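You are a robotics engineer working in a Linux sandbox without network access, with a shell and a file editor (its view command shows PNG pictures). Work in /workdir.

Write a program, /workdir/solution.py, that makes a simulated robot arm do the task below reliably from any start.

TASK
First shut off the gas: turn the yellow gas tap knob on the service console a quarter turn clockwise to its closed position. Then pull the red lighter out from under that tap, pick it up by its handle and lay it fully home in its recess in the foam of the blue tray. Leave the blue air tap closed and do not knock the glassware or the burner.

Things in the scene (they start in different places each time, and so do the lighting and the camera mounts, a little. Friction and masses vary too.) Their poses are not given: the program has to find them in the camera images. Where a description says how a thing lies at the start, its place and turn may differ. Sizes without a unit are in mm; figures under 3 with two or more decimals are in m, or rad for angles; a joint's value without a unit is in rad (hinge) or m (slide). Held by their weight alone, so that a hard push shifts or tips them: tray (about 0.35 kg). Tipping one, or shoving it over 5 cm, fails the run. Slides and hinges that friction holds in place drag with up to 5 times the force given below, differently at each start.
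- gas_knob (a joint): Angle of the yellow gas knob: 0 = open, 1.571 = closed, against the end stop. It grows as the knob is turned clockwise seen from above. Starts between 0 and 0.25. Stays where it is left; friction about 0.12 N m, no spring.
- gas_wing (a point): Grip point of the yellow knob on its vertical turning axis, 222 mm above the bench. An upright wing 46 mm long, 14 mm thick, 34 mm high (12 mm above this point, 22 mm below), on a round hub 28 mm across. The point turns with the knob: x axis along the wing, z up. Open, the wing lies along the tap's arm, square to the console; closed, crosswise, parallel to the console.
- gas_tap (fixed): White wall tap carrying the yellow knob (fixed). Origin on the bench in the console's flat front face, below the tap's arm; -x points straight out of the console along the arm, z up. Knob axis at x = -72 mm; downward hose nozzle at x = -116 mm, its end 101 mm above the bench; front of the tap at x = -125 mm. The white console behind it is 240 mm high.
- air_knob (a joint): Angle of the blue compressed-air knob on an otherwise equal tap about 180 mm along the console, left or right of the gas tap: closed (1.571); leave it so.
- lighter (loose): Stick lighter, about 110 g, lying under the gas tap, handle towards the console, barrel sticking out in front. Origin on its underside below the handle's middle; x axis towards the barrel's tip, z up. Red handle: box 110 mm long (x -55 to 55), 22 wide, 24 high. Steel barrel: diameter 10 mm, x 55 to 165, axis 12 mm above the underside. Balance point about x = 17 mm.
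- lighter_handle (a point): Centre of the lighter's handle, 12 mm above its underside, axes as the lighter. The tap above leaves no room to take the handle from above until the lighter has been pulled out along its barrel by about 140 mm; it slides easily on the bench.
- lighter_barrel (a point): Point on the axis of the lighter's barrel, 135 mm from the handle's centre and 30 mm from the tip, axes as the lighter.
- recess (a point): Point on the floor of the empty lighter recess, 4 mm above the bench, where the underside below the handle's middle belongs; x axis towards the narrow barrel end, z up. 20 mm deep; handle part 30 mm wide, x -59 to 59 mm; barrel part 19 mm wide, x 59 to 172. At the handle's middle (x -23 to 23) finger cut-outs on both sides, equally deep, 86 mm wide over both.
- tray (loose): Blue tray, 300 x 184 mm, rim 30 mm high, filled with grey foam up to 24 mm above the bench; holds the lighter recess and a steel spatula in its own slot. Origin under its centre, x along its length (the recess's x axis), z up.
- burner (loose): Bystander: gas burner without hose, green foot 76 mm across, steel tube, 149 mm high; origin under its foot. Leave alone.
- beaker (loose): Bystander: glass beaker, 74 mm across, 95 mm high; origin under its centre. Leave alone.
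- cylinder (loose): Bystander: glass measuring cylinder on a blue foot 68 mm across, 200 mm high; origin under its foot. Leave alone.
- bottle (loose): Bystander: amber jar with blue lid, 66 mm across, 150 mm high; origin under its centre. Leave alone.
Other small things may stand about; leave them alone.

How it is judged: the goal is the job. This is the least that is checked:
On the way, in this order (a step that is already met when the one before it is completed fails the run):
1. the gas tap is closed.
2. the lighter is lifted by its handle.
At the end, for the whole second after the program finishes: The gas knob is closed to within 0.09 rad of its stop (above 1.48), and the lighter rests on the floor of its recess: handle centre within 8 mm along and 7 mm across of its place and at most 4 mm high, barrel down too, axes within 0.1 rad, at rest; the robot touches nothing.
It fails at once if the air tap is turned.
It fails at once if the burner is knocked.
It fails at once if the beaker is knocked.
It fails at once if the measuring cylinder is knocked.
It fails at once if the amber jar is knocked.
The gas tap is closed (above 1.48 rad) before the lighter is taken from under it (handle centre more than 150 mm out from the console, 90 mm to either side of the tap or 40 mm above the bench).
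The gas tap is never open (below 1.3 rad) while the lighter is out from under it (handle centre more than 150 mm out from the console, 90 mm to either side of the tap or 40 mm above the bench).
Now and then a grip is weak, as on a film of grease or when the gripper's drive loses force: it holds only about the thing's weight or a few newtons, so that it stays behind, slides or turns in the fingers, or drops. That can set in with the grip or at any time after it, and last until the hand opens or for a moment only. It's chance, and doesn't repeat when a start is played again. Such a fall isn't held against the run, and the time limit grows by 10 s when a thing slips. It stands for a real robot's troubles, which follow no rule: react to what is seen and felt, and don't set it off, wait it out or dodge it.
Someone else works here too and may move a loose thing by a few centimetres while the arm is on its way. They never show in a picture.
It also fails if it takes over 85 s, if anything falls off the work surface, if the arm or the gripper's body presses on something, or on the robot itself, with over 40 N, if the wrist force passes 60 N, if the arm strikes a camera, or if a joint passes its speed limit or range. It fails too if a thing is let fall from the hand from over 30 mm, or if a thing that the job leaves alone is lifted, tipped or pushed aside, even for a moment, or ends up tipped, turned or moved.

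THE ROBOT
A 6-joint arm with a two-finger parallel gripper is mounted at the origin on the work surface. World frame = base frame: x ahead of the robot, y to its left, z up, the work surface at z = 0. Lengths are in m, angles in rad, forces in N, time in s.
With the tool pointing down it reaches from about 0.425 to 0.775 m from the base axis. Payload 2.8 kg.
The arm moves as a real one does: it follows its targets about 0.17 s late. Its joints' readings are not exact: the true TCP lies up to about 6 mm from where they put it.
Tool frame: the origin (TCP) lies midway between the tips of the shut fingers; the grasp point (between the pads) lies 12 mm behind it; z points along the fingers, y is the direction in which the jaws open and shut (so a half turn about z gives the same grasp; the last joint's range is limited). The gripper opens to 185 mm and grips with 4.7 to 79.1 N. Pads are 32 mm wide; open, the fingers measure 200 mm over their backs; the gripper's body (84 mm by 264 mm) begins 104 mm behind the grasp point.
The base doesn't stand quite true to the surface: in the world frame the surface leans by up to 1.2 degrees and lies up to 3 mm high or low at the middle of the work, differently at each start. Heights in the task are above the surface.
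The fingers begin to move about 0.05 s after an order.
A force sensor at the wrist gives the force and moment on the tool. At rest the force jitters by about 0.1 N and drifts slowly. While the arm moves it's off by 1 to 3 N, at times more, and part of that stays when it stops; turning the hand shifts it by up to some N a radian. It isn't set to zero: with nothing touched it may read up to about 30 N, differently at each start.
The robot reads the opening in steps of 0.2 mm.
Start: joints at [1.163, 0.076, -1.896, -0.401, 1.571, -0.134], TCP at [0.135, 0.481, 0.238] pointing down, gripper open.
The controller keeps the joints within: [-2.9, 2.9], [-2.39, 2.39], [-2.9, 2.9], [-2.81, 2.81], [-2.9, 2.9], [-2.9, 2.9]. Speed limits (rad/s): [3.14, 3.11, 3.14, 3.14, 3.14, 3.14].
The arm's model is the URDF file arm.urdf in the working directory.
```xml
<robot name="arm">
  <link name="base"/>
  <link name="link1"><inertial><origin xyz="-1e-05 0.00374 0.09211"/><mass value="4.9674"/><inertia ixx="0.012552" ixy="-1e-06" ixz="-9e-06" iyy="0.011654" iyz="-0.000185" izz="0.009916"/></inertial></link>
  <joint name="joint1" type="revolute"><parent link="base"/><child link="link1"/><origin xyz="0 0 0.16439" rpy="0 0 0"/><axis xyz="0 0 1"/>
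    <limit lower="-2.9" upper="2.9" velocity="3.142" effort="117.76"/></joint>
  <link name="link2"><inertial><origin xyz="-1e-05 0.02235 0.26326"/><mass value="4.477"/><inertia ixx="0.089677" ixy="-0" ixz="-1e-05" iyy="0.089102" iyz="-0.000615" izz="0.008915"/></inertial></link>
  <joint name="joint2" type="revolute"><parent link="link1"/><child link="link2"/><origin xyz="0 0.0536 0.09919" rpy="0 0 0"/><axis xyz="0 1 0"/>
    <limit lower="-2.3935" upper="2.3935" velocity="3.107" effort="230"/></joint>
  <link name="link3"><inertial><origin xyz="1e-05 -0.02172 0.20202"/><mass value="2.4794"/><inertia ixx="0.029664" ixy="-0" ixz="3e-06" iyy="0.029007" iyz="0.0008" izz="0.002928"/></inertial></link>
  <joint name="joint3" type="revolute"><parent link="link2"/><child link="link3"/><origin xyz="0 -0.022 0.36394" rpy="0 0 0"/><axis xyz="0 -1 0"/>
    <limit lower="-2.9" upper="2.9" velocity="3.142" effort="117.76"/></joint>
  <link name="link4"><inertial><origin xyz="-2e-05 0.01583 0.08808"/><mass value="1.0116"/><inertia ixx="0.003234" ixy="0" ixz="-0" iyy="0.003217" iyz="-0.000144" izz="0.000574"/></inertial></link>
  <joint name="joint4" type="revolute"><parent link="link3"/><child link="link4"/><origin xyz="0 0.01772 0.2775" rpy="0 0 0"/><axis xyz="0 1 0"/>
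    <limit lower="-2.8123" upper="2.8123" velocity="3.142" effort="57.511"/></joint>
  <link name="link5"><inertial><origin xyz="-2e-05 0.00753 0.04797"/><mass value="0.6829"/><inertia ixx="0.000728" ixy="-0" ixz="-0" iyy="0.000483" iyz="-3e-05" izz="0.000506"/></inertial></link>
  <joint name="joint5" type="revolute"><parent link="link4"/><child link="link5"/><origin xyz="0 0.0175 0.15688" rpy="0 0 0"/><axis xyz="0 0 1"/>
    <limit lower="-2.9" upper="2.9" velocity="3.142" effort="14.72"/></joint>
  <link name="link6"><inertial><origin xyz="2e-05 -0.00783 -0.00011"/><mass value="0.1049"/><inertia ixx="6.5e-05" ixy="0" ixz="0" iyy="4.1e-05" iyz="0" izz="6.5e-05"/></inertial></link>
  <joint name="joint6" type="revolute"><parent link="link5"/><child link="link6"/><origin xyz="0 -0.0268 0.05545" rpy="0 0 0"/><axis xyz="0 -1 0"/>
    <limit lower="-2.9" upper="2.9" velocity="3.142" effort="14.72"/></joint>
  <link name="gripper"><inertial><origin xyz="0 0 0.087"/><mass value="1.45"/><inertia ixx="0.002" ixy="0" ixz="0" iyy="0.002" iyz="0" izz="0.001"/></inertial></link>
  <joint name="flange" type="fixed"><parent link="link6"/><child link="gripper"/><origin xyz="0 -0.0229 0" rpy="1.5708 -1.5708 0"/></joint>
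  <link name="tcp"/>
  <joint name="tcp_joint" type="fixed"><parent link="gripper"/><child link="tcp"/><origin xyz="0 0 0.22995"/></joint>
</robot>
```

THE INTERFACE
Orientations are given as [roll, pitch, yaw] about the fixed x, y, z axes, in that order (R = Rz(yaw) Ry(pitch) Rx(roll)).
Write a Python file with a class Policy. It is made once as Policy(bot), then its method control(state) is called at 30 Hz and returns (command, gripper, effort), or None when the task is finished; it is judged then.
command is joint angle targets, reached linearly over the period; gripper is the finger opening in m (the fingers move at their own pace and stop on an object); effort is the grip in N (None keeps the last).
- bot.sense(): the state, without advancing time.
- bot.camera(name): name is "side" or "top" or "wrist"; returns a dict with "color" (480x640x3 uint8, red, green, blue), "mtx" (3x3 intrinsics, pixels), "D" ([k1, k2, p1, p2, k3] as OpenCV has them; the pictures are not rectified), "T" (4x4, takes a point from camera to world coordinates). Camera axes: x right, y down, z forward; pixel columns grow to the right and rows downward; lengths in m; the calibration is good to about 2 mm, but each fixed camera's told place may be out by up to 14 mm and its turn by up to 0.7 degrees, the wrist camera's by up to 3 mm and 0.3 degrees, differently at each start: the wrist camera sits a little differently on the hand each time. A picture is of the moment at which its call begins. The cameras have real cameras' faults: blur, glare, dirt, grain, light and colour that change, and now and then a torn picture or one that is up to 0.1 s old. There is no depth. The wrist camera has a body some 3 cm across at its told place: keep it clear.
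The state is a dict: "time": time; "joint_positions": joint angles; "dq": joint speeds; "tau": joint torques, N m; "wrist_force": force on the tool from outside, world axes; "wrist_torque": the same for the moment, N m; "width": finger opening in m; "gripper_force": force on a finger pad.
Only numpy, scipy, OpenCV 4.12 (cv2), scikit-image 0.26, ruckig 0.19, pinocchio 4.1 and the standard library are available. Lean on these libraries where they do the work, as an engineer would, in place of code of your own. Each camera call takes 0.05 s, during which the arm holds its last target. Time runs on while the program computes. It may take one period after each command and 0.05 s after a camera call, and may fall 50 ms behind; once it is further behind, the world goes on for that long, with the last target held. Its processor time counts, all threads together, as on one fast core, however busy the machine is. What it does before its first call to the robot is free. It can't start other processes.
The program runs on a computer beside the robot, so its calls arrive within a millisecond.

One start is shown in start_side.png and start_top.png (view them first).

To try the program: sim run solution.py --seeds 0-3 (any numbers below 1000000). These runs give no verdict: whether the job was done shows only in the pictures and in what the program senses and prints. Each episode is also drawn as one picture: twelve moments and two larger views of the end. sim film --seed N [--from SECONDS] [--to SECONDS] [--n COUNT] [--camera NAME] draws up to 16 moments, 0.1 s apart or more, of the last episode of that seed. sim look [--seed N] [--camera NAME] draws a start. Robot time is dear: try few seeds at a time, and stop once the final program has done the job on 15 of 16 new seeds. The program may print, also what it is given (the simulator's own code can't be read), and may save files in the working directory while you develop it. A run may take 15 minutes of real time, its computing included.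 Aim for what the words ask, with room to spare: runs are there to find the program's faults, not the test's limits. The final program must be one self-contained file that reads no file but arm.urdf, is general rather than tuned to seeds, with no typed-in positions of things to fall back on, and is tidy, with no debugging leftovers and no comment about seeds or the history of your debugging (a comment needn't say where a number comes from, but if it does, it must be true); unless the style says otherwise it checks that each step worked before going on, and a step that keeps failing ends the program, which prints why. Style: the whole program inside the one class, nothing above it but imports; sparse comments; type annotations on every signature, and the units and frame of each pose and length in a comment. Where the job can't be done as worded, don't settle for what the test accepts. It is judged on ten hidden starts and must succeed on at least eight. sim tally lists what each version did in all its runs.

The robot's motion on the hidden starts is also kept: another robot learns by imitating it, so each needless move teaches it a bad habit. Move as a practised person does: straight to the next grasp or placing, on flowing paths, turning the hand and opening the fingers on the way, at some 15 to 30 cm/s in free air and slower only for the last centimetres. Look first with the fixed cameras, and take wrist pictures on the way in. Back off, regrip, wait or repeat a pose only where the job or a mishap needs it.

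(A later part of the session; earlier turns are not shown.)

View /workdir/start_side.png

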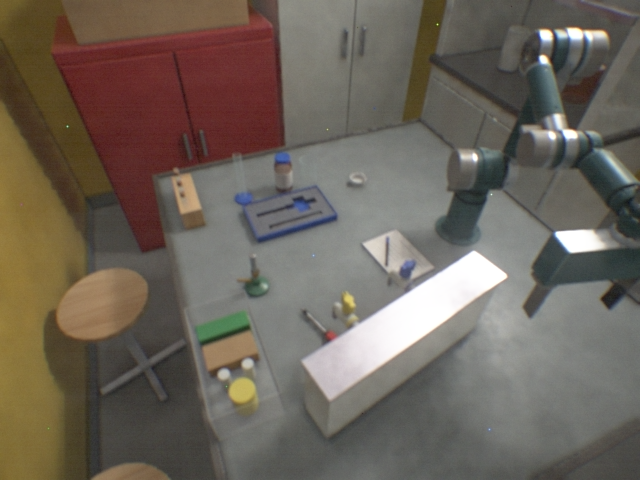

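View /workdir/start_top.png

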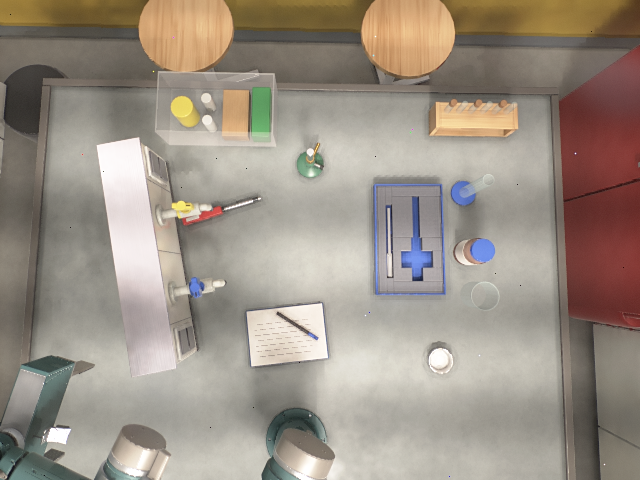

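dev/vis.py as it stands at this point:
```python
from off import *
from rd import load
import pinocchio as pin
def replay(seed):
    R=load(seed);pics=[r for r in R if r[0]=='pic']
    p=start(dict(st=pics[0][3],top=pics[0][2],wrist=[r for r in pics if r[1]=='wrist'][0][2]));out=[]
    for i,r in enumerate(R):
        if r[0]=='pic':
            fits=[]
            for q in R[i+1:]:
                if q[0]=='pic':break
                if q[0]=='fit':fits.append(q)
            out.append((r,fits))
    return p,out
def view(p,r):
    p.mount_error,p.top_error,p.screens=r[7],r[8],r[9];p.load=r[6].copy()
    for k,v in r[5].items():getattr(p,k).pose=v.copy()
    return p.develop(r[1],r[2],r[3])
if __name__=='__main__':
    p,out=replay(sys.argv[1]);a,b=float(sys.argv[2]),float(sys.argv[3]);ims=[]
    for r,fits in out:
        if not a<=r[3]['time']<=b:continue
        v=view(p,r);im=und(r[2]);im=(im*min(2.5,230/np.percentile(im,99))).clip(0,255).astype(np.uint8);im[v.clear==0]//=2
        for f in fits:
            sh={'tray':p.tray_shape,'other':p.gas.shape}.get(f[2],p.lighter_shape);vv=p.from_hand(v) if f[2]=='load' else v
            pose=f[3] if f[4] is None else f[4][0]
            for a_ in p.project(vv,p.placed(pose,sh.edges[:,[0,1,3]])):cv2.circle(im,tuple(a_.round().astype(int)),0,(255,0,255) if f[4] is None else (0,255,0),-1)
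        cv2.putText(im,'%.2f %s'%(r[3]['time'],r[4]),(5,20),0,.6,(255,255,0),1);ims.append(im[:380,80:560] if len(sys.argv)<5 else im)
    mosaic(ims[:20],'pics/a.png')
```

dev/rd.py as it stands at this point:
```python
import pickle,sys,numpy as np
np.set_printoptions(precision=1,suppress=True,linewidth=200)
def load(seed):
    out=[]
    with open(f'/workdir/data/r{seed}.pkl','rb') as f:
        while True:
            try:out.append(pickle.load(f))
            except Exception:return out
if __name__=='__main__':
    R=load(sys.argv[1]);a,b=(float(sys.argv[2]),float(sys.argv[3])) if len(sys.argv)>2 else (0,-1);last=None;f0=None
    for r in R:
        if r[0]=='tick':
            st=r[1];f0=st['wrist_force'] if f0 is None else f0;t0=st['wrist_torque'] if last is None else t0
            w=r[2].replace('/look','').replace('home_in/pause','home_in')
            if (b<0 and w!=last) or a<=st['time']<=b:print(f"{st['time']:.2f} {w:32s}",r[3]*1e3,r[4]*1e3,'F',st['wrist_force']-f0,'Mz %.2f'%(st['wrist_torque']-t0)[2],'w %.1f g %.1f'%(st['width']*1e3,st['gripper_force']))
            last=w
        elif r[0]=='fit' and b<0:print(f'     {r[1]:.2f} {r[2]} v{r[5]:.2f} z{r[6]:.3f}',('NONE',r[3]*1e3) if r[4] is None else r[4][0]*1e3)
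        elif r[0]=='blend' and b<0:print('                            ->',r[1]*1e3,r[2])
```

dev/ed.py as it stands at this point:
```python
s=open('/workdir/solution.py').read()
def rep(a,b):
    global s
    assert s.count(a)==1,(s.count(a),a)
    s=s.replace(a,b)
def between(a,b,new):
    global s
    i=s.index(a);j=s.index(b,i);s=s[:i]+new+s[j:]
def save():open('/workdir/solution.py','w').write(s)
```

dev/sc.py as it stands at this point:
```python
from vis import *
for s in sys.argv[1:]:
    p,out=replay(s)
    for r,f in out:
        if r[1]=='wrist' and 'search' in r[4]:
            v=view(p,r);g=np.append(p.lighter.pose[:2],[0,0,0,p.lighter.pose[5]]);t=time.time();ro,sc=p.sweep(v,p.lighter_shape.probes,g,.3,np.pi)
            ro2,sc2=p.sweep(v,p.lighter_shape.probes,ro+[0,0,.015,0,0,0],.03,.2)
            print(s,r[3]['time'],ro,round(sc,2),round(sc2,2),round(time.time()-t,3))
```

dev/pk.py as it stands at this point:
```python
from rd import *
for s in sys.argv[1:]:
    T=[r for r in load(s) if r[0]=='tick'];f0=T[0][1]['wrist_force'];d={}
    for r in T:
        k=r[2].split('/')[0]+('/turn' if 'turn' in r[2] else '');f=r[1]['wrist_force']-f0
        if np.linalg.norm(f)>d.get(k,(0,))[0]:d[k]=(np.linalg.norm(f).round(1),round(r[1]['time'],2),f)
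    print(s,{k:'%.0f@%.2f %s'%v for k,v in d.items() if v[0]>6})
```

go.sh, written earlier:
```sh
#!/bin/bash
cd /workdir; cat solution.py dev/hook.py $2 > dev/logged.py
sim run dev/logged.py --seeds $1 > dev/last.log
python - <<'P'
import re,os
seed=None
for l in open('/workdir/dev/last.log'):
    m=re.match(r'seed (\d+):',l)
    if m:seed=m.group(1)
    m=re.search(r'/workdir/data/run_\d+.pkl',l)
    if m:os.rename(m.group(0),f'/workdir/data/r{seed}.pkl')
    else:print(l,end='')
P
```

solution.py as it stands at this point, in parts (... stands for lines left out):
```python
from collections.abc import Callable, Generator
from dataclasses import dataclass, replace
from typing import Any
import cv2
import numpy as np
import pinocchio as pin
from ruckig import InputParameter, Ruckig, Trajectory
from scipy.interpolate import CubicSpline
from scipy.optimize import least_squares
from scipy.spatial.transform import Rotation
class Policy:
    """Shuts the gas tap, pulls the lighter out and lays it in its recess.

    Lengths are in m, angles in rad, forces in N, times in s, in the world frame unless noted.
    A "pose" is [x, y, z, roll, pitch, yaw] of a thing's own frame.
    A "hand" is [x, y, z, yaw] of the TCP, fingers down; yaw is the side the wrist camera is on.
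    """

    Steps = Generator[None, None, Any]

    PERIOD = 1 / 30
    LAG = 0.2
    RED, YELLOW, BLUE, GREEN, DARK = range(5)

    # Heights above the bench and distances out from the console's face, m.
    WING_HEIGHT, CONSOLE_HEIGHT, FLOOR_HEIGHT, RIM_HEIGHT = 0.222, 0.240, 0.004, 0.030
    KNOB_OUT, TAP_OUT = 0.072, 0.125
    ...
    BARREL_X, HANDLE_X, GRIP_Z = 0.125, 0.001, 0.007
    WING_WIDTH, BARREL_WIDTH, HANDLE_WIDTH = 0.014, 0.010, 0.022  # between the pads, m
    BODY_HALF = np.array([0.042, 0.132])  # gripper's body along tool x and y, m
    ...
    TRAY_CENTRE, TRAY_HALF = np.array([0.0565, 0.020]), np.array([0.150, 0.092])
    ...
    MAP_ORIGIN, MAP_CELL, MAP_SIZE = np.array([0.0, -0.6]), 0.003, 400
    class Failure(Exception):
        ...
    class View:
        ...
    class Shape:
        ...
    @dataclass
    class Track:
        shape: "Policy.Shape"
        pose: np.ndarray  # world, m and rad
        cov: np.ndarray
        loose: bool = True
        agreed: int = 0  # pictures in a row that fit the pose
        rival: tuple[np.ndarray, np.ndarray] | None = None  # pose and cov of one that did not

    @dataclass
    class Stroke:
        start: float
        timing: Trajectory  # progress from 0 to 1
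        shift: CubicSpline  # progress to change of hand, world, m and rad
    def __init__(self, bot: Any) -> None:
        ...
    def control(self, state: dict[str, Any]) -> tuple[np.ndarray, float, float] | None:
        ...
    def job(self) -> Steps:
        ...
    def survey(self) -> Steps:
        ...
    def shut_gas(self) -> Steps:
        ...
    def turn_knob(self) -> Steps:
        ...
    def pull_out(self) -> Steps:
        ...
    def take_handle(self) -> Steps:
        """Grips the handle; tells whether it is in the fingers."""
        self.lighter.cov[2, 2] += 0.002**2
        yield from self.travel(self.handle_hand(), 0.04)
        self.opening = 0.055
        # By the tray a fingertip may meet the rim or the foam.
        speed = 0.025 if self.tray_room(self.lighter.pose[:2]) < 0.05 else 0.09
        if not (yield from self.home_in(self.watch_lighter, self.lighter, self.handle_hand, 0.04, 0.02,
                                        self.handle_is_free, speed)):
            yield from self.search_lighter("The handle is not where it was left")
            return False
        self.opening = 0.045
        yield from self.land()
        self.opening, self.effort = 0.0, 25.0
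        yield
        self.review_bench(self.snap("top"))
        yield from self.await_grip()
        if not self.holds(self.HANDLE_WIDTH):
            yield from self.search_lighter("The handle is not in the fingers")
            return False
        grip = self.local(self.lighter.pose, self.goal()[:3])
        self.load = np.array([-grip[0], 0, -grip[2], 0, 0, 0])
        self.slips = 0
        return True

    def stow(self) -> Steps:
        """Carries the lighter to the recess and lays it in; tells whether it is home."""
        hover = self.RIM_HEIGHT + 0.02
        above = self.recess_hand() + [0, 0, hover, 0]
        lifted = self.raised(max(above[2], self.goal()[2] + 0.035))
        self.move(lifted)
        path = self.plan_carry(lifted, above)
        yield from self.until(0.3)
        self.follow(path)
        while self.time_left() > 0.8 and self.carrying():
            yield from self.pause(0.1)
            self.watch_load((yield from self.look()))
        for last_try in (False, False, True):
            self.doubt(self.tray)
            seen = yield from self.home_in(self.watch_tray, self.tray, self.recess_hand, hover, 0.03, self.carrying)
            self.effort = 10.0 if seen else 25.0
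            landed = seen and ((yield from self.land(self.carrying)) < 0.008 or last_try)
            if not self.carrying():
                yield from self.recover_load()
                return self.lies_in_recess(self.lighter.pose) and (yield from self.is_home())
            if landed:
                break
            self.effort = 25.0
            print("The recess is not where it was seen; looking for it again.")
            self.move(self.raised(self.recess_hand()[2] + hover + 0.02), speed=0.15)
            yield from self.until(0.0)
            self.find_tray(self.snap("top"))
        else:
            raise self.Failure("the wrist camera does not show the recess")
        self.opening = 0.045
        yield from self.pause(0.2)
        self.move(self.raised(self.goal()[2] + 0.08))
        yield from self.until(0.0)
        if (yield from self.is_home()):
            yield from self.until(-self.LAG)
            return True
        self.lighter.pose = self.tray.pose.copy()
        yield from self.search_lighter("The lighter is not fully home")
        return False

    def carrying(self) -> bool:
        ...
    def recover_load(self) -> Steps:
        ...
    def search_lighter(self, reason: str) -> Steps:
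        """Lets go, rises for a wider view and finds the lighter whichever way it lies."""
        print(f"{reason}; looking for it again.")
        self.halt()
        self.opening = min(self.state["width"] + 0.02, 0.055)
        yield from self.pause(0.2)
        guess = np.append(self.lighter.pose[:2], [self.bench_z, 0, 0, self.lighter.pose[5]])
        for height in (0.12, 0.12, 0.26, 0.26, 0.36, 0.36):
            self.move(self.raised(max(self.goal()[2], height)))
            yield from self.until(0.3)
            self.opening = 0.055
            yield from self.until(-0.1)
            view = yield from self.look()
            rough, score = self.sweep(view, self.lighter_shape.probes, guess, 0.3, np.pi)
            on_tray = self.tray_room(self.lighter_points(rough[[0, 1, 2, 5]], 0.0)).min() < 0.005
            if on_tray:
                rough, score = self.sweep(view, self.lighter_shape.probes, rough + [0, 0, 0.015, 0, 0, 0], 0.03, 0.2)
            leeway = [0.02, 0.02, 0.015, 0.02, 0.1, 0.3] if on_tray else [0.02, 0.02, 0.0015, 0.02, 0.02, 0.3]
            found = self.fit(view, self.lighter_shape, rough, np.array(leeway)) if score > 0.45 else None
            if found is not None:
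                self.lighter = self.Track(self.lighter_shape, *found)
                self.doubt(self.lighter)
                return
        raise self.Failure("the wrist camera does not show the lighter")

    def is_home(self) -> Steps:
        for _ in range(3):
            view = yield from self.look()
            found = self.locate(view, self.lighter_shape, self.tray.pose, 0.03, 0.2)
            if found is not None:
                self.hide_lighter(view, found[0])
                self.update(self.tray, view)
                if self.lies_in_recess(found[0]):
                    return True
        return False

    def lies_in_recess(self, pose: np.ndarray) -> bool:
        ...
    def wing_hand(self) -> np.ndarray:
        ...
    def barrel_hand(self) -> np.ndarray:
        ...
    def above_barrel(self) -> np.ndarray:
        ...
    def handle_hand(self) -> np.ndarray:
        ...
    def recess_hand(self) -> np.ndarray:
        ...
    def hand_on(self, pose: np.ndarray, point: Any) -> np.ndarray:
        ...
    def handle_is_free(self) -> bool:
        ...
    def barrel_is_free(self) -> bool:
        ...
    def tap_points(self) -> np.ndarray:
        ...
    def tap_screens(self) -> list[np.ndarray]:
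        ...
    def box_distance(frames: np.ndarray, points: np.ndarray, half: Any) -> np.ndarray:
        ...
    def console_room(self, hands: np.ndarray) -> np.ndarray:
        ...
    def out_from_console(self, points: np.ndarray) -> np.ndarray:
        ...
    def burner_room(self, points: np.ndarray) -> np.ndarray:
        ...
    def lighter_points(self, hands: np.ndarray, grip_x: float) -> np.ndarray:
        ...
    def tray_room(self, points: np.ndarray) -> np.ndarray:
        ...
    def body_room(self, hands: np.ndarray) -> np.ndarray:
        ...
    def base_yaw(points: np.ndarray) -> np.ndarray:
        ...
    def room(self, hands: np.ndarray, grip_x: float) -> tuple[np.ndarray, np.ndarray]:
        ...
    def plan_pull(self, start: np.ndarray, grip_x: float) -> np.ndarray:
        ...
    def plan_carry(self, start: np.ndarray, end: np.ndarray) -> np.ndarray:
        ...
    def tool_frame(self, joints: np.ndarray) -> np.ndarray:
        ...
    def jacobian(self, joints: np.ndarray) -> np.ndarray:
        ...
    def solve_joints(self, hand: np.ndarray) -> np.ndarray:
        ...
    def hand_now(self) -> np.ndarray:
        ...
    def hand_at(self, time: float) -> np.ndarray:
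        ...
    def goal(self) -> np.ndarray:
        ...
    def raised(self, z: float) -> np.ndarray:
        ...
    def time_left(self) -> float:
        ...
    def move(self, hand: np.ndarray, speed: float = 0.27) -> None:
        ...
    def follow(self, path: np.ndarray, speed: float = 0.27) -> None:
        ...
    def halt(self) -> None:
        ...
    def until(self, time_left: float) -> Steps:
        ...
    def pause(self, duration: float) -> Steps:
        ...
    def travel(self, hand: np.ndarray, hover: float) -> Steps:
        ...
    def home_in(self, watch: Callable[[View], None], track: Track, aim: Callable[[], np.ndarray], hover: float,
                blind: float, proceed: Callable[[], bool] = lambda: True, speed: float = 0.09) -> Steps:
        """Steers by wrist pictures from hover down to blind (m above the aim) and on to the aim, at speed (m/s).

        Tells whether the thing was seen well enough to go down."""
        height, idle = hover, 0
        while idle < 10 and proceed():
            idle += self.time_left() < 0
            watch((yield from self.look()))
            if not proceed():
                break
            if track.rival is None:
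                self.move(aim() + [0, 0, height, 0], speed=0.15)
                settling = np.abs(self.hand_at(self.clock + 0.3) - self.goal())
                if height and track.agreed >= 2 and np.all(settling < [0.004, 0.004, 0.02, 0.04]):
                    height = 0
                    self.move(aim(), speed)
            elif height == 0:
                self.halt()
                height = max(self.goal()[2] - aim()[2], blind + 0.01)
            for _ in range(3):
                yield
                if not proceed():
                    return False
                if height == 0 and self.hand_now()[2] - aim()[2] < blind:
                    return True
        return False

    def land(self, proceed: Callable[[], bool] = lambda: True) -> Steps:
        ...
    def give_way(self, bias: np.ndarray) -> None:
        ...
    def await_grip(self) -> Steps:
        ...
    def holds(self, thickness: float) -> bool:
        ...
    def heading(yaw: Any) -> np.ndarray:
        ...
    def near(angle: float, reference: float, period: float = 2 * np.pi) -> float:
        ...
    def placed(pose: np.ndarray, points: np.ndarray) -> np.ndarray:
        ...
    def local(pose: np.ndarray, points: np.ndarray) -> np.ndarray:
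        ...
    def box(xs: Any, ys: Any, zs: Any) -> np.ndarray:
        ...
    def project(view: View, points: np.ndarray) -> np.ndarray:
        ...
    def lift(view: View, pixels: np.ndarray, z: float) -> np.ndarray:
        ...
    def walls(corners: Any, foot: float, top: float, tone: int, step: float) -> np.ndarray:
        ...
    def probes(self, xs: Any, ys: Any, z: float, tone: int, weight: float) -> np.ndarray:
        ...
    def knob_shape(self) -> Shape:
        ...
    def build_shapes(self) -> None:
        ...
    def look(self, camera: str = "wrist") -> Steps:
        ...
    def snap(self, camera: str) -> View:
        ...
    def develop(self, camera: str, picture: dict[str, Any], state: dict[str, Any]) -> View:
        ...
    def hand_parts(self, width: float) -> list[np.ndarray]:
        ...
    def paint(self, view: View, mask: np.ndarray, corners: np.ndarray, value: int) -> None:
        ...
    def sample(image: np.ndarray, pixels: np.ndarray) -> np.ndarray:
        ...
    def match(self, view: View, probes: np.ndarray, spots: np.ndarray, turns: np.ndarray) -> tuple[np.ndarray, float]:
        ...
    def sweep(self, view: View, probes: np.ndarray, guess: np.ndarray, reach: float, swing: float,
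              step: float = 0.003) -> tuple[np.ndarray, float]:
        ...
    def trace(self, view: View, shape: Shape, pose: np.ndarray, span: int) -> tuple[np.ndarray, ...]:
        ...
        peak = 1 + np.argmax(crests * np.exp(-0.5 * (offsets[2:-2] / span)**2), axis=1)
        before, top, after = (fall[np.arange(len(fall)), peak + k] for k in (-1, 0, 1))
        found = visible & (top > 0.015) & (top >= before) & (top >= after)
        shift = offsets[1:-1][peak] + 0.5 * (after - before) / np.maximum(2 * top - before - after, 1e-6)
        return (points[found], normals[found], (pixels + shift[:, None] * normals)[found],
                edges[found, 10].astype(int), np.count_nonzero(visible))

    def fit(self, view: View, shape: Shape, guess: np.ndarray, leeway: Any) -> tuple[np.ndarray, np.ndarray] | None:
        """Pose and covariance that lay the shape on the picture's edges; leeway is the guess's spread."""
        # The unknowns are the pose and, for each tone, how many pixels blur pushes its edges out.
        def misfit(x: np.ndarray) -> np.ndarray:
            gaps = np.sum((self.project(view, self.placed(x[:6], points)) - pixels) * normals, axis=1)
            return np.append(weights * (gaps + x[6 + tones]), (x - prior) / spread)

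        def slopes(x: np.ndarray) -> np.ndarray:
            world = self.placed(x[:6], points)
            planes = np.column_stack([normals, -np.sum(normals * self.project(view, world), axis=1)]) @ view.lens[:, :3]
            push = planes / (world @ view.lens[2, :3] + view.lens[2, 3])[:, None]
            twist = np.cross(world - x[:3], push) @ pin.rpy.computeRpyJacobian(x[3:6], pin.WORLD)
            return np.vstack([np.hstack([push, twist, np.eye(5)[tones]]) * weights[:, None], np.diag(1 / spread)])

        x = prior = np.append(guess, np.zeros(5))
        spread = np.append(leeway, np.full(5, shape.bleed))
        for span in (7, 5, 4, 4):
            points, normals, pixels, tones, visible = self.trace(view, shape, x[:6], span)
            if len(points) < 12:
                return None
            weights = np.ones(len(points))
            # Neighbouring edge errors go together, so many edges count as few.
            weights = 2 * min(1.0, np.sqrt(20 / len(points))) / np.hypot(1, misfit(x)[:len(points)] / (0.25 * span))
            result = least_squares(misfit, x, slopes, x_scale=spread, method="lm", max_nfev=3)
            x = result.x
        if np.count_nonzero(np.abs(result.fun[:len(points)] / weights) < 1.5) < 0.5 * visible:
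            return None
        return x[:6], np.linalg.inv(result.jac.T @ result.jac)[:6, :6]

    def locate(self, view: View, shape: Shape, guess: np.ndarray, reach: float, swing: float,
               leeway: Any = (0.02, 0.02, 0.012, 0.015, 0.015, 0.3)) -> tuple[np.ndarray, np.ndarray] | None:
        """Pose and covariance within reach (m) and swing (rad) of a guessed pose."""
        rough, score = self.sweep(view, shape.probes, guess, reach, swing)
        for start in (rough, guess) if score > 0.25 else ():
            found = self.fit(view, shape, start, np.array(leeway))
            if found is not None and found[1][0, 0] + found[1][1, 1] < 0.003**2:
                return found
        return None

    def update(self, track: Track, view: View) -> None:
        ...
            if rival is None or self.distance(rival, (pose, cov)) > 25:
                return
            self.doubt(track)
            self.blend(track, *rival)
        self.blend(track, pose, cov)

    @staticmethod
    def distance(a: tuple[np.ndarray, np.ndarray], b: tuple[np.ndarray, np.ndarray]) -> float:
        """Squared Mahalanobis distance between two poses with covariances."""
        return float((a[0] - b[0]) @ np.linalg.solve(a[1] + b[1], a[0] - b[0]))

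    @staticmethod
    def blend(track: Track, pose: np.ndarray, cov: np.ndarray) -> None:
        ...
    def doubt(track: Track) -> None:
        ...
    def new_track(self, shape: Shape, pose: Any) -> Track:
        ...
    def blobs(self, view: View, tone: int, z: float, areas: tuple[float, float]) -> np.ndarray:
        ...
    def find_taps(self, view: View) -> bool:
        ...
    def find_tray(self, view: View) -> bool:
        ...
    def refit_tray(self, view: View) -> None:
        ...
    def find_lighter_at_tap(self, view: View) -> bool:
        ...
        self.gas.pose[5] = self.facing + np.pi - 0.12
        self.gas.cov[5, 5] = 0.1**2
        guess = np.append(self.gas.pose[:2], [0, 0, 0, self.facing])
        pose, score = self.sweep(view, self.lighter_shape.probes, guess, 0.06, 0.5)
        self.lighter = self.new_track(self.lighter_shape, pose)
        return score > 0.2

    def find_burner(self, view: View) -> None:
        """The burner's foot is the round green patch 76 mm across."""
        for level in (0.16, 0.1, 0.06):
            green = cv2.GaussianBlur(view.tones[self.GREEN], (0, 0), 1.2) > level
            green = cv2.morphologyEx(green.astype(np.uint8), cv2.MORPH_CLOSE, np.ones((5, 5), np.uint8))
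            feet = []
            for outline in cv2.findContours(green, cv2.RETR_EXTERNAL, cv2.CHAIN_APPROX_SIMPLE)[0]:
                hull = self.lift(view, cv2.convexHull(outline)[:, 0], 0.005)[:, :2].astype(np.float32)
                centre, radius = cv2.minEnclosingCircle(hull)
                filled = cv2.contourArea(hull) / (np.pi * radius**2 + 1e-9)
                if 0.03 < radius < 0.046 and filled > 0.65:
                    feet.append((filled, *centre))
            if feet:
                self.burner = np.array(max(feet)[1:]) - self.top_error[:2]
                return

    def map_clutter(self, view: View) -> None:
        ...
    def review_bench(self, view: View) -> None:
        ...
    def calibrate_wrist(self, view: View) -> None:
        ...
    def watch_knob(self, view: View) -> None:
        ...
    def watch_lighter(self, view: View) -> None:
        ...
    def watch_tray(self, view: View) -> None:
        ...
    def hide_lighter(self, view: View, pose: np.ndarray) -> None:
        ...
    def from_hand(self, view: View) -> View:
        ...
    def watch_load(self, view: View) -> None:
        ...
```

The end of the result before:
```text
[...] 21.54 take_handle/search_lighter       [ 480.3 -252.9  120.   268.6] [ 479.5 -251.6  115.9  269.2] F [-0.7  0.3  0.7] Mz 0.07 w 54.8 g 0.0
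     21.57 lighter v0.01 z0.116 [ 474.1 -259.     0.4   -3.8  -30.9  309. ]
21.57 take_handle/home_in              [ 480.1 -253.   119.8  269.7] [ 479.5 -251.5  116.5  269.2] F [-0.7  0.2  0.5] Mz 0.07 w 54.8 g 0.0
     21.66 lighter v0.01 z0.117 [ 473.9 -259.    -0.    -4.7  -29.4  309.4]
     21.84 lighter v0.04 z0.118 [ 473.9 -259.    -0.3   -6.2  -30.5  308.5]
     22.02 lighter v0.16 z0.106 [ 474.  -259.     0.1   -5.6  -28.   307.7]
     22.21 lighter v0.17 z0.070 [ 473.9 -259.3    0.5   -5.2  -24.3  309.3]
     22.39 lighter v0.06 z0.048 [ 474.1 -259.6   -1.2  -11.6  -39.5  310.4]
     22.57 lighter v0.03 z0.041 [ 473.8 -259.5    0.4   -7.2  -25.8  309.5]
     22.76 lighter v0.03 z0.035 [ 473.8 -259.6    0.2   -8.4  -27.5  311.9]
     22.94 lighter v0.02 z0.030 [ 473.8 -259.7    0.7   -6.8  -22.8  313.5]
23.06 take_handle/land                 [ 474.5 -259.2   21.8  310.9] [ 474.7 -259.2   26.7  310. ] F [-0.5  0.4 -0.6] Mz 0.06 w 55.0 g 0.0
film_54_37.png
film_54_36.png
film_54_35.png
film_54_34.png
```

```bash
cd /workdir && python dev/vis.py 36 17.5 17.7; cp pics/a.png pics/b1.png; python dev/vis.py 36 21.5 21.7; cp pics/a.png pics/b2.png;python dev/vis.py 35 29.5 29.7; python -c "
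import cv2,numpy as np
cv2.imwrite('pics/a.png',cv2.resize(np.hstack([cv2.imread('pics/'+f)[:,:480] for f in('b1.png','b2.png','a.png')]),None,fx=1.35,fy=1.35))"
```

View /workdir/pics/a.png

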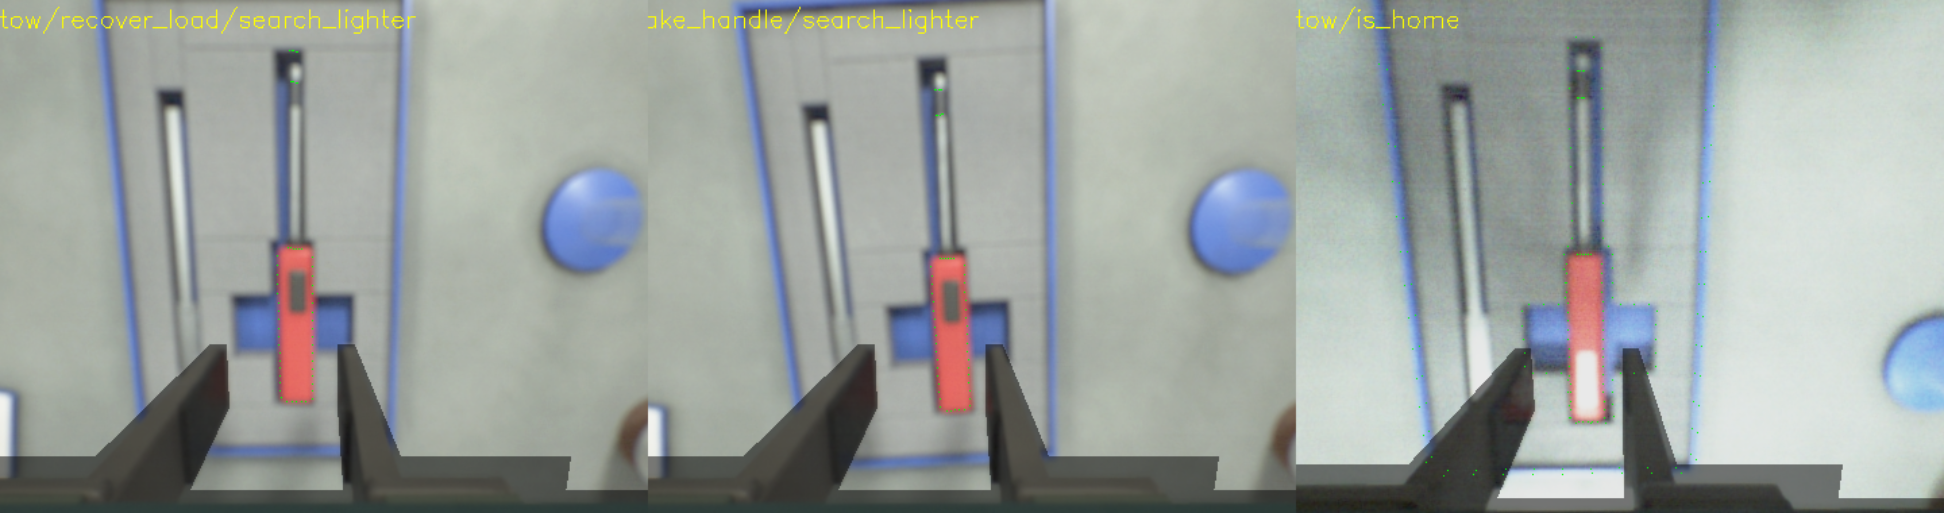

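```bash
cd /workdir && cat > dev/lat.py <<'E'
from rd import *
for s in sys.argv[1:]:
    T=[r for r in load(s) if r[0]=='tick'];E=[i for i,r in enumerate(T) if r[2]=='stow/land']
    if not E:continue
    i=E[-1];g=T[i][3]
    while T[i][4][2]<g[2]+.020:i-=1
    d=T[i][4]-g;c,n=np.cos(g[3]),np.sin(g[3]);y=-n*d[0]+c*d[1]
    print(s,'x %.1f y %.1f tip %.1f'%((c*d[0]+n*d[1])*1e3,y*1e3,(y+.165*d[3])*1e3))
E
python dev/lat.py $(seq 16 33)
```

```text
16 x 1.1 y 1.3 tip 1.8
17 x -0.7 y 1.5 tip 1.9
18 x -0.5 y -0.7 tip -0.7
19 x 0.4 y -2.5 tip 0.6
20 x 1.7 y -0.0 tip 0.8
21 x 1.6 y 0.1 tip 0.3
22 x 0.8 y 1.6 tip 1.7
23 x -2.7 y 0.9 tip 0.6
24 x 2.2 y 0.2 tip 0.4
25 x 1.5 y 1.2 tip 1.6
26 x 0.4 y 1.0 tip 1.2
27 x 1.6 y 0.4 tip 0.3
28 x -0.8 y 2.0 tip 1.9
29 x 0.7 y -0.8 tip -0.8
30 x 1.4 y -1.2 tip -1.4
31 x 0.5 y -0.6 tip -0.7
32 x 0.8 y -3.0 tip -2.1
33 x -1.1 y 1.6 tip 1.9
```

```bash
cd /workdir && cat > /tmp/e6.py <<'E'
import sys;sys.path.insert(0,'dev')
from ed import *
rep("self.hand_at(self.clock + 0.3) - self.goal())","self.hand_at(self.clock + 0.15) - self.goal())")
rep("[0.004, 0.004, 0.02, 0.04]","[0.004, 0.004, 0.045, 0.04]")
rep('''            self.find_tray(self.snap("top"))
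''','')
rep("hover + 0.02), speed=0.15)","hover + 0.04), speed=0.15)")
between('''            view = yield from self.look()
            rough, score = self.sweep(view, self.lighter_shape.probes, guess, 0.3''','''            if found is not None:
                self.lighter = self.Track''','''            found = self.find_lost_lighter((yield from self.look()))
''')
rep('''        guess = np.append(self.lighter.pose[:2], [self.bench_z, 0, 0, self.lighter.pose[5]])
''','')
rep('''    def find_burner(self''','''    def find_lost_lighter(self, view: View) -> Estimate | None:
        """It may lie in the recess, flat on the bench, or tilted on the tray."""
        shape = self.lighter_shape
        found = self.locate(view, shape, self.tray.pose, 0.01, 0.05)
        if found is not None and self.lies_in_recess(found[0]):
            return found
        guess = np.append(self.lighter.pose[:2], [self.bench_z, 0, 0, self.lighter.pose[5]])
        rough, score = self.sweep(view, shape.probes, guess, 0.3, np.pi)
        leeway = [0.02, 0.02, 0.0015, 0.02, 0.02, 0.3]
        if self.tray_room(self.lighter_points(rough[[0, 1, 2, 5]], 0.0)).min() < 0.005:
            rough, score = self.sweep(view, shape.probes, rough + [0, 0, 0.015, 0, 0, 0], 0.03, 0.2)
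            leeway = [0.02, 0.02, 0.015, 0.02, 0.06, 0.3]
        return self.fit(view, shape, rough, np.array(leeway)) if score > 0.45 else None

    def find_burner(self''')
rep('''    Steps = Generator[None, None, Any]
''','''    Steps = Generator[None, None, Any]  # yields once per control period
    Estimate = tuple[np.ndarray, np.ndarray]  # a pose and its covariance
''')
rep('''rival: tuple[np.ndarray, np.ndarray] | None = None  # pose and cov of one that did not''','''rival: "Policy.Estimate | None" = None  # what the last picture showed, if it did not''')
rep('''leeway: Any) -> tuple[np.ndarray, np.ndarray] | None:''','''leeway: np.ndarray) -> Estimate | None:''')
rep('''0.015, 0.015, 0.3)) -> tuple[np.ndarray, np.ndarray] | None:''','''0.015, 0.015, 0.3)) -> Estimate | None:''')
rep('''a: tuple[np.ndarray, np.ndarray], b: tuple[np.ndarray, np.ndarray]''','''a: Estimate, b: Estimate''')
rep('''        self.opening = 0.045
        yield from self.pause(0.2)
        self.move(self.raised(self.goal()[2] + 0.08))''','''        if self.state["width"] > self.HANDLE_WIDTH + 0.0015:
            print("The lighter seems to have rolled onto its side, and is laid in that way.")
        self.opening = 0.045
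        yield from self.pause(0.2)
        self.move(self.raised(self.goal()[2] + 0.08))''')
save()
E
python /tmp/e6.py; cat > dev/sc.py <<'E'
from vis import *
for s in sys.argv[1:]:
    p,out=replay(s)
    for r,f in out:
        if r[1]=='wrist' and 'search' in r[4]:
            v=view(p,r);p.bench_z=-.003;x=p.find_lost_lighter(v)
            print(s,r[3]['time'],None if x is None else (x[0]*1e3,p.lies_in_recess(x[0])))
E
python dev/sc.py 19 22 27 28 29 30 31 32 34 36 37; awk 'length>120{print FILENAME": "FNR": "length}' solution.py
```

```text
19 15.0167 (array([  371.7,   276.6,    -2.4,    -0.7,     7.2, -1458.7]), False)
22 23.6667 (array([  563.6,   275. ,    -5.2,   -11.4,   -19.9, -1263.5]), False)
27 16.575 (array([ 514.6,  -55. ,   15.5,    2.1,  -26.6, -139.7]), False)
28 15.8833 (array([ 494.2,  -26.8,   22.5,    0.7,   -9.9, -525.7]), False)
29 22.1 (array([ 601.2, -242.8,    3.5,  -19.6,   -7. ,  341.6]), True)
30 17.8833 (array([ 590.2, -200.8,   20.9,   -2.6,  -31.7, -307.7]), False)
31 21.6167 (array([ 512.8, -166.2,    9.5,   10.8,   22.5,  302.3]), True)
32 11.8667 None
32 12.0167 None
32 13.1 (array([  536.1,   342.9,    -1.6,   -11. ,    12. , -1219.9]), False)
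34 17.675 (array([ 565.9, -250. ,   -2.4,   -0.2,   13.9, -278.8]), True)
36 17.5417 (array([ 472.5, -253. ,    1.1,  -11.4,  -11.7,  289.5]), True)
36 21.575 (array([ 474.1, -259. ,    0.4,   -4.4,  -29.9,  309.2]), False)
37 17.025 (array([ 506.8, -157. ,    3.7,  -29.3,  -13.1,   15.2]), True)
solution.py: 477: 123
solution.py: 1076: 131
```

```bash
cd /workdir && cat > dev/fault3.py <<'E'

def _meddle(s,r):
    t=s.state['time'];w=s.stack();F=s.__dict__.setdefault('F',{})
    if w.startswith('stow') and 'd' not in F and s.strokes:
        d=np.linalg.norm(s.hand_now()[:2]-s.recess_hand()[:2])
        if d<(.28,.012)[int(abs(s.to_air[0])*1e6)%2]:F['d']=t;print('fake slip',t,d)
    if 'd' in F and t<F['d']+.4:s.slips=5
    return r
Policy.meddle=_meddle
E
dev/go.sh 38-40 dev/fault3.py; python dev/pk.py 38 39 40; python dev/lat.py 38 39 40; ls -t pics | head -3
```

```text
seed 38: ran (26.69 s, 0.11 s of it while the program computed)
  peaks (forces smoothed over 0.04 s; joint_speed as a share of its limit): {'wrist_N': 20.65, 'joint_speed': 0.53}; upsets: ['tray was moved 34 mm at 15.5 s']
  printed:
    fake slip 15.6083 0.277408047225612
    The lighter slipped; looking for it again.
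    Done: the gas is off and the lighter is home.
seed 39: ran (27.22 s, 0.06 s of it while the program computed)
  peaks (forces smoothed over 0.04 s; joint_speed as a share of its limit): {'wrist_N': 22.65, 'joint_speed': 0.52}
  printed:
    fake slip 15.6333 0.007641551592131769
    The lighter fell; looking for it again.
    Done: the gas is off and the lighter is home.
seed 40: ran (28.16 s, 0.11 s of it while the program computed)
  peaks (forces smoothed over 0.04 s; joint_speed as a share of its limit): {'wrist_N': 29.52, 'joint_speed': 0.57}
  printed:
    fake slip 17.4917 0.009289040399253169
    The lighter slipped; looking for it again.
    Done: the gas is off and the lighter is home.
3 run
38 {'shut_gas': '15@6.01 [  1.  -14.9   1.7]', 'shut_gas/turn': '24@4.14 [-21.5   0.9  10.9]', 'stow': '10@18.86 [-3.3  0.6  9.6]'}
39 {'shut_gas/turn': '23@3.38 [ 19.6   6.9 -10.1]', 'stow': '33@18.60 [-11.5   6.5  29.9]'}
40 {'shut_gas': '13@6.81 [ 9.1 -9.5  1.7]', 'shut_gas/turn': '31@4.97 [-20.6  -9.7  20.5]'}
38 x 1.5 y -0.6 tip -0.6
39 x -0.1 y -0.9 tip -0.8
40 x -0.1 y -0.2 tip -0.5
film_57_40.png
film_57_39.png
film_57_38.png
```

```bash
cd /workdir && python dev/rd.py 39 | cut -c1-170 | grep -v "^          " | awk '$1>15.5 && $1<21.5';python dev/rd.py 39 18.3 19 | cut -c1-170
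```

View /workdir/pics/film_57_39.png

```text
     15.55 load v0.09 z0.060 [-2.3 -0.3 -7.2  0.1 19.4  4.9]
     15.55 tray v0.09 z0.060 [ 525.  -184.     2.2   16.9  -10.6  234. ]
15.67 stow/recover_load/until          [ 526.6 -182.7   58.9  233.5] [ 524.4 -177.    58.9  227.5] F [-0.7 -0.6 -0.3] Mz 0.21 w 21.9 g 24.9
16.17 stow/recover_load                [ 526.8 -182.9   98.8  233.8] [ 526.4 -182.3   83.6  234.3] F [ 0.9 -0.9 -1.9] Mz 0.21 w 21.9 g 24.9
17.20 stow/recover_load/land           [ 526.8 -317.9   98.9  233.8] [ 526.6 -307.5   99.1  231.1] F [ 0.2 -1.5 -2. ] Mz 0.20 w 21.9 g 24.9
18.60 stow/recover_load/land/pause     [ 526.6 -317.9   22.1  233.7] [ 526.6 -317.9   19.1  233.7] F [-11.5   6.5  29.9] Mz 0.28 w 0.5 g 19.1
18.80 stow/recover_load/search_lighter/pause [ 526.6 -317.9   22.1  233.7] [ 527.7 -318.9   19.3  233.4] F [ 0.9 -0.9  3.4] Mz 0.19 w 0.5 g 1.8
19.00 stow/recover_load/search_lighter/until [ 526.6 -317.9   22.1  233.7] [ 526.3 -317.8   19.8  233.5] F [-0.3 -0.2 -0.1] Mz 0.22 w 17.6 g 0.0
19.90 stow/recover_load/search_lighter [ 526.6 -317.9  120.   233.7] [ 525.9 -317.5  117.4  233.9] F [ 0.4 -0.   0.4] Mz 0.21 w 54.8 g 0.0
     19.93 lighter v0.01 z0.118 [ 535.9 -306.2   -2.7  -14.7   26.5  237.3]
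19.93 take_handle/home_in              [ 526.8 -317.8  119.8  233.8] [ 525.8 -317.4  117.8  233.9] F [ 0.2 -0.2  0.2] Mz 0.19 w 54.8 g 0.0
     20.07 lighter v0.00 z0.118 [ 536.1 -306.1   -4.7  -19.2   15.2  237.2]
     20.26 lighter v0.02 z0.119 [ 536.1 -306.1   -5.1  -19.8   14.4  236.7]
     20.44 lighter v0.18 z0.105 [ 536.2 -306.2   -4.8  -21.5   10.   237.2]
     20.62 lighter v0.18 z0.068 [ 536.9 -306.   -11.2  -33.2  -21.2  237.5]
     20.81 lighter v0.07 z0.044 [ 536.4 -306.7   -6.3  -26.8   -4.7  240.5]
     20.99 lighter v0.03 z0.036 [ 536.6 -306.7   -7.5  -30.6  -16.4  234.2]
     21.18 lighter v0.03 z0.030 [ 536.5 -306.8   -6.6  -28.6   -9.3  241.2]
     21.36 lighter v0.03 z0.024 [ 536.5 -306.8   -7.3  -29.2  -15.   241.2]
18.30 stow/recover_load/land           [ 526.8 -317.9   25.4  233.8] [ 526.8 -318.    40.8  233.7] F [0.1 0.3 0.7] Mz 0.21 w 0.5 g 0.0
18.33 stow/recover_load/land           [ 526.8 -317.9   22.9  233.8] [ 526.8 -318.    38.1  233.7] F [-0.6 -0.3 -0.3] Mz 0.21 w 0.5 g 0.0
18.37 stow/recover_load/land           [ 526.8 -317.9   20.7  233.8] [ 526.8 -318.    35.5  233.7] F [ 0.3 -0.1  0.2] Mz 0.21 w 0.5 g 0.0
18.40 stow/recover_load/land           [ 526.8 -317.9   18.8  233.8] [ 526.8 -318.    32.8  233.7] F [-0.1 -0.1  0.3] Mz 0.21 w 0.5 g 0.0
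18.43 stow/recover_load/land           [ 526.8 -317.9   17.2  233.8] [ 526.7 -318.    30.2  233.7] F [-0.2  0.5 -0.4] Mz 0.20 w 0.5 g 0.0
18.47 stow/recover_load/land           [ 526.8 -317.9   15.8  233.8] [ 526.7 -318.    27.6  233.7] F [-0.4  0.5  0.1] Mz 0.21 w 0.5 g 0.0
18.50 stow/recover_load/land           [ 526.8 -317.9   14.8  233.8] [ 526.7 -317.9   25.1  233.7] F [-0.1 -0.5 -0.2] Mz 0.21 w 0.5 g 0.0
18.53 stow/recover_load/land           [ 526.8 -317.9   14.2  233.8] [ 526.6 -317.9   22.8  233.7] F [-0.4 -0.6 -0.8] Mz 0.22 w 0.5 g 0.0
18.57 stow/recover_load/land           [ 526.8 -317.9   13.8  233.8] [ 526.5 -317.8   20.7  233.7] F [ 0.  -1.2  0.1] Mz 0.22 w 0.5 g 0.0
18.60 stow/recover_load/land/pause     [ 526.6 -317.9   22.1  233.7] [ 526.6 -317.9   19.1  233.7] F [-11.5   6.5  29.9] Mz 0.28 w 0.5 g 19.1
18.63 stow/recover_load/land/pause     [ 526.6 -317.9   22.1  233.7] [ 527.7 -318.9   19.1  233.7] F [-6.7  1.4 24.2] Mz 0.27 w 0.5 g 11.9
18.67 stow/recover_load/land/pause     [ 526.6 -317.9   22.1  233.7] [ 528.3 -319.4   19.1  233.5] F [-5.1  1.4 25.3] Mz 0.29 w 0.5 g 12.6
18.70 stow/recover_load/land/pause     [ 526.6 -317.9   22.1  233.7] [ 528.3 -319.4   19.1  233.5] F [-4.1  1.8 22.1] Mz 0.26 w 0.5 g 11.1
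18.73 stow/recover_load/land/pause     [ 526.6 -317.9   22.1  233.7] [ 528.2 -319.4   19.2  233.5] F [-0.3 -0.5  9.4] Mz 0.22 w 0.5 g 4.4
18.77 stow/recover_load/land/pause     [ 526.6 -317.9   22.1  233.7] [ 528.  -319.2   19.3  233.5] F [ 1.2 -0.9  4.6] Mz 0.20 w 0.5 g 2.6
18.80 stow/recover_load/search_lighter/pause [ 526.6 -317.9   22.1  233.7] [ 527.7 -318.9   19.3  233.4] F [ 0.9 -0.9  3.4] Mz 0.19 w 0.5 g 1.8
18.83 stow/recover_load/search_lighter/pause [ 526.6 -317.9   22.1  233.7] [ 527.5 -318.6   19.3  233.5] F [ 0.8 -0.5  2.1] Mz 0.20 w 0.5 g 1.0
18.87 stow/recover_load/search_lighter/pause [ 526.6 -317.9   22.1  233.7] [ 527.1 -318.4   19.3  233.4] F [ 0.5 -0.7  2. ] Mz 0.20 w 1.2 g 0.9
18.90 stow/recover_load/search_lighter/pause [ 526.6 -317.9   22.1  233.7] [ 526.9 -318.2   19.4  233.4] F [ 0.2 -0.3  1.6] Mz 0.19 w 4.5 g 0.6
18.93 stow/recover_load/search_lighter/pause [ 526.6 -317.9   22.1  233.7] [ 526.6 -318.    19.5  233.4] F [0.4 0.1 0.5] Mz 0.20 w 9.4 g 0.2
18.97 stow/recover_load/search_lighter/pause [ 526.6 -317.9   22.1  233.7] [ 526.4 -317.9   19.6  233.5] F [-0.1  0.3 -0.2] Mz 0.21 w 14.6 g 0.0
19.00 stow/recover_load/search_lighter/until [ 526.6 -317.9   22.1  233.7] [ 526.3 -317.8   19.8  233.5] F [-0.3 -0.2 -0.1] Mz 0.22 w 17.6 g 0.0
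```

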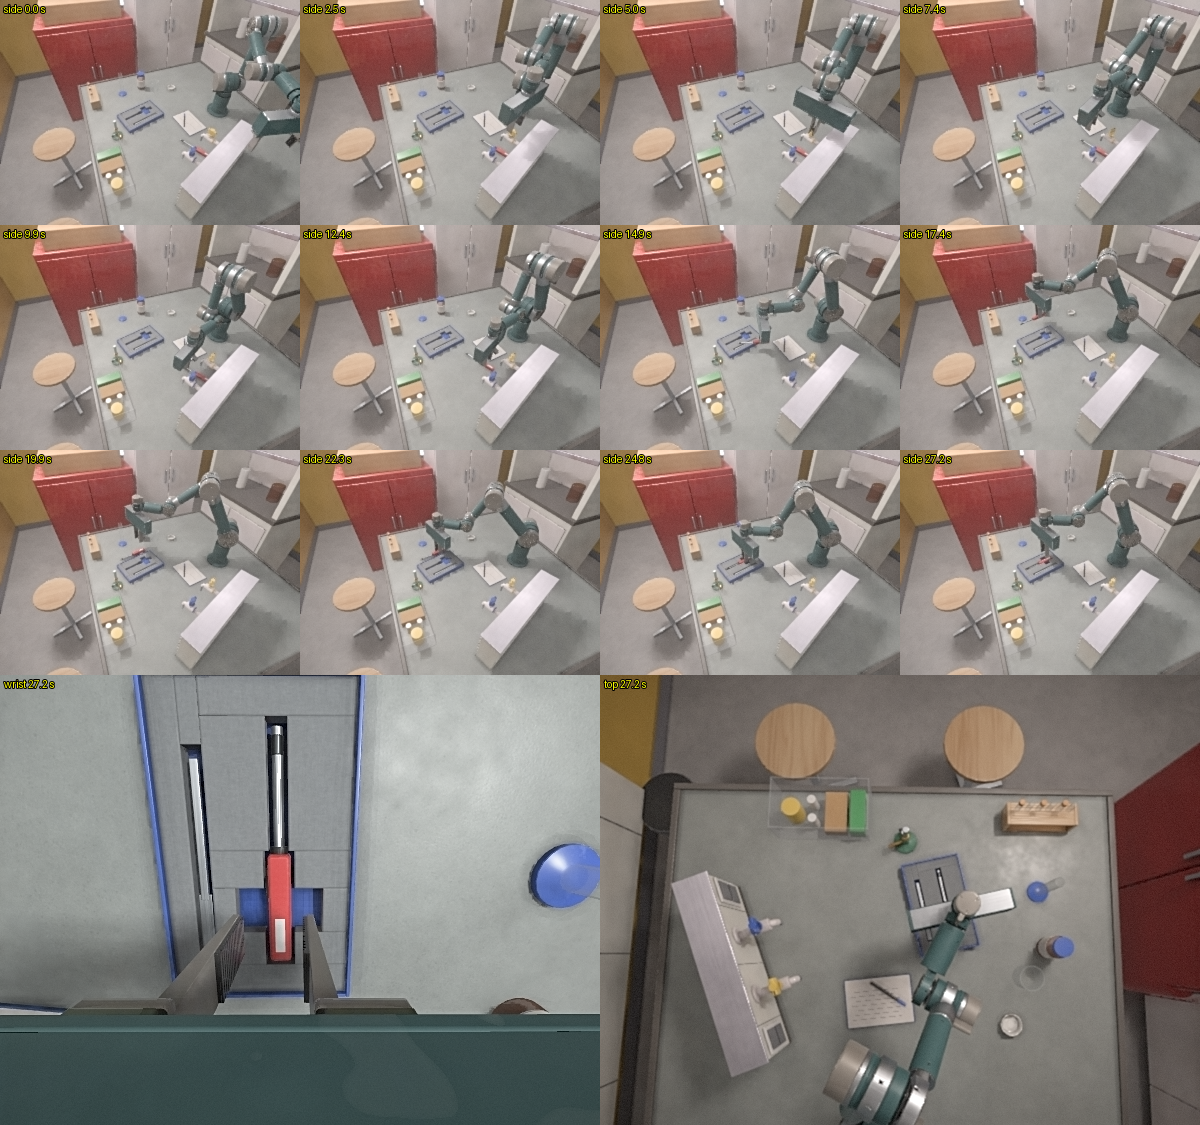

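```bash
cd /workdir && python - <<'E'
import sys;sys.path.insert(0,'dev')
from vis import *
ims=[]
for s in (24,35,36,39):
    R=load(s);P=[r for r in R if r[0]=='pic' and r[1]=='wrist']
    T=[r for r in R if r[0]=='tick' and r[2].startswith('stow/home_in')]
    print(s,T[0][1]['width'],T[-1][1]['width'])
    ims+=[[r for r in P if r[4].startswith('take_handle')][2][2]['color'][:400,150:490],P[-1][2]['color'][:400,150:490]]
mosaic(ims,'pics/a.png')
E
```

View /workdir/pics/a.png

```text
24 0.021924 0.021924
35 0.021924 0.024012
36 0.021924 0.023838
39 0.021924 0.021924
```

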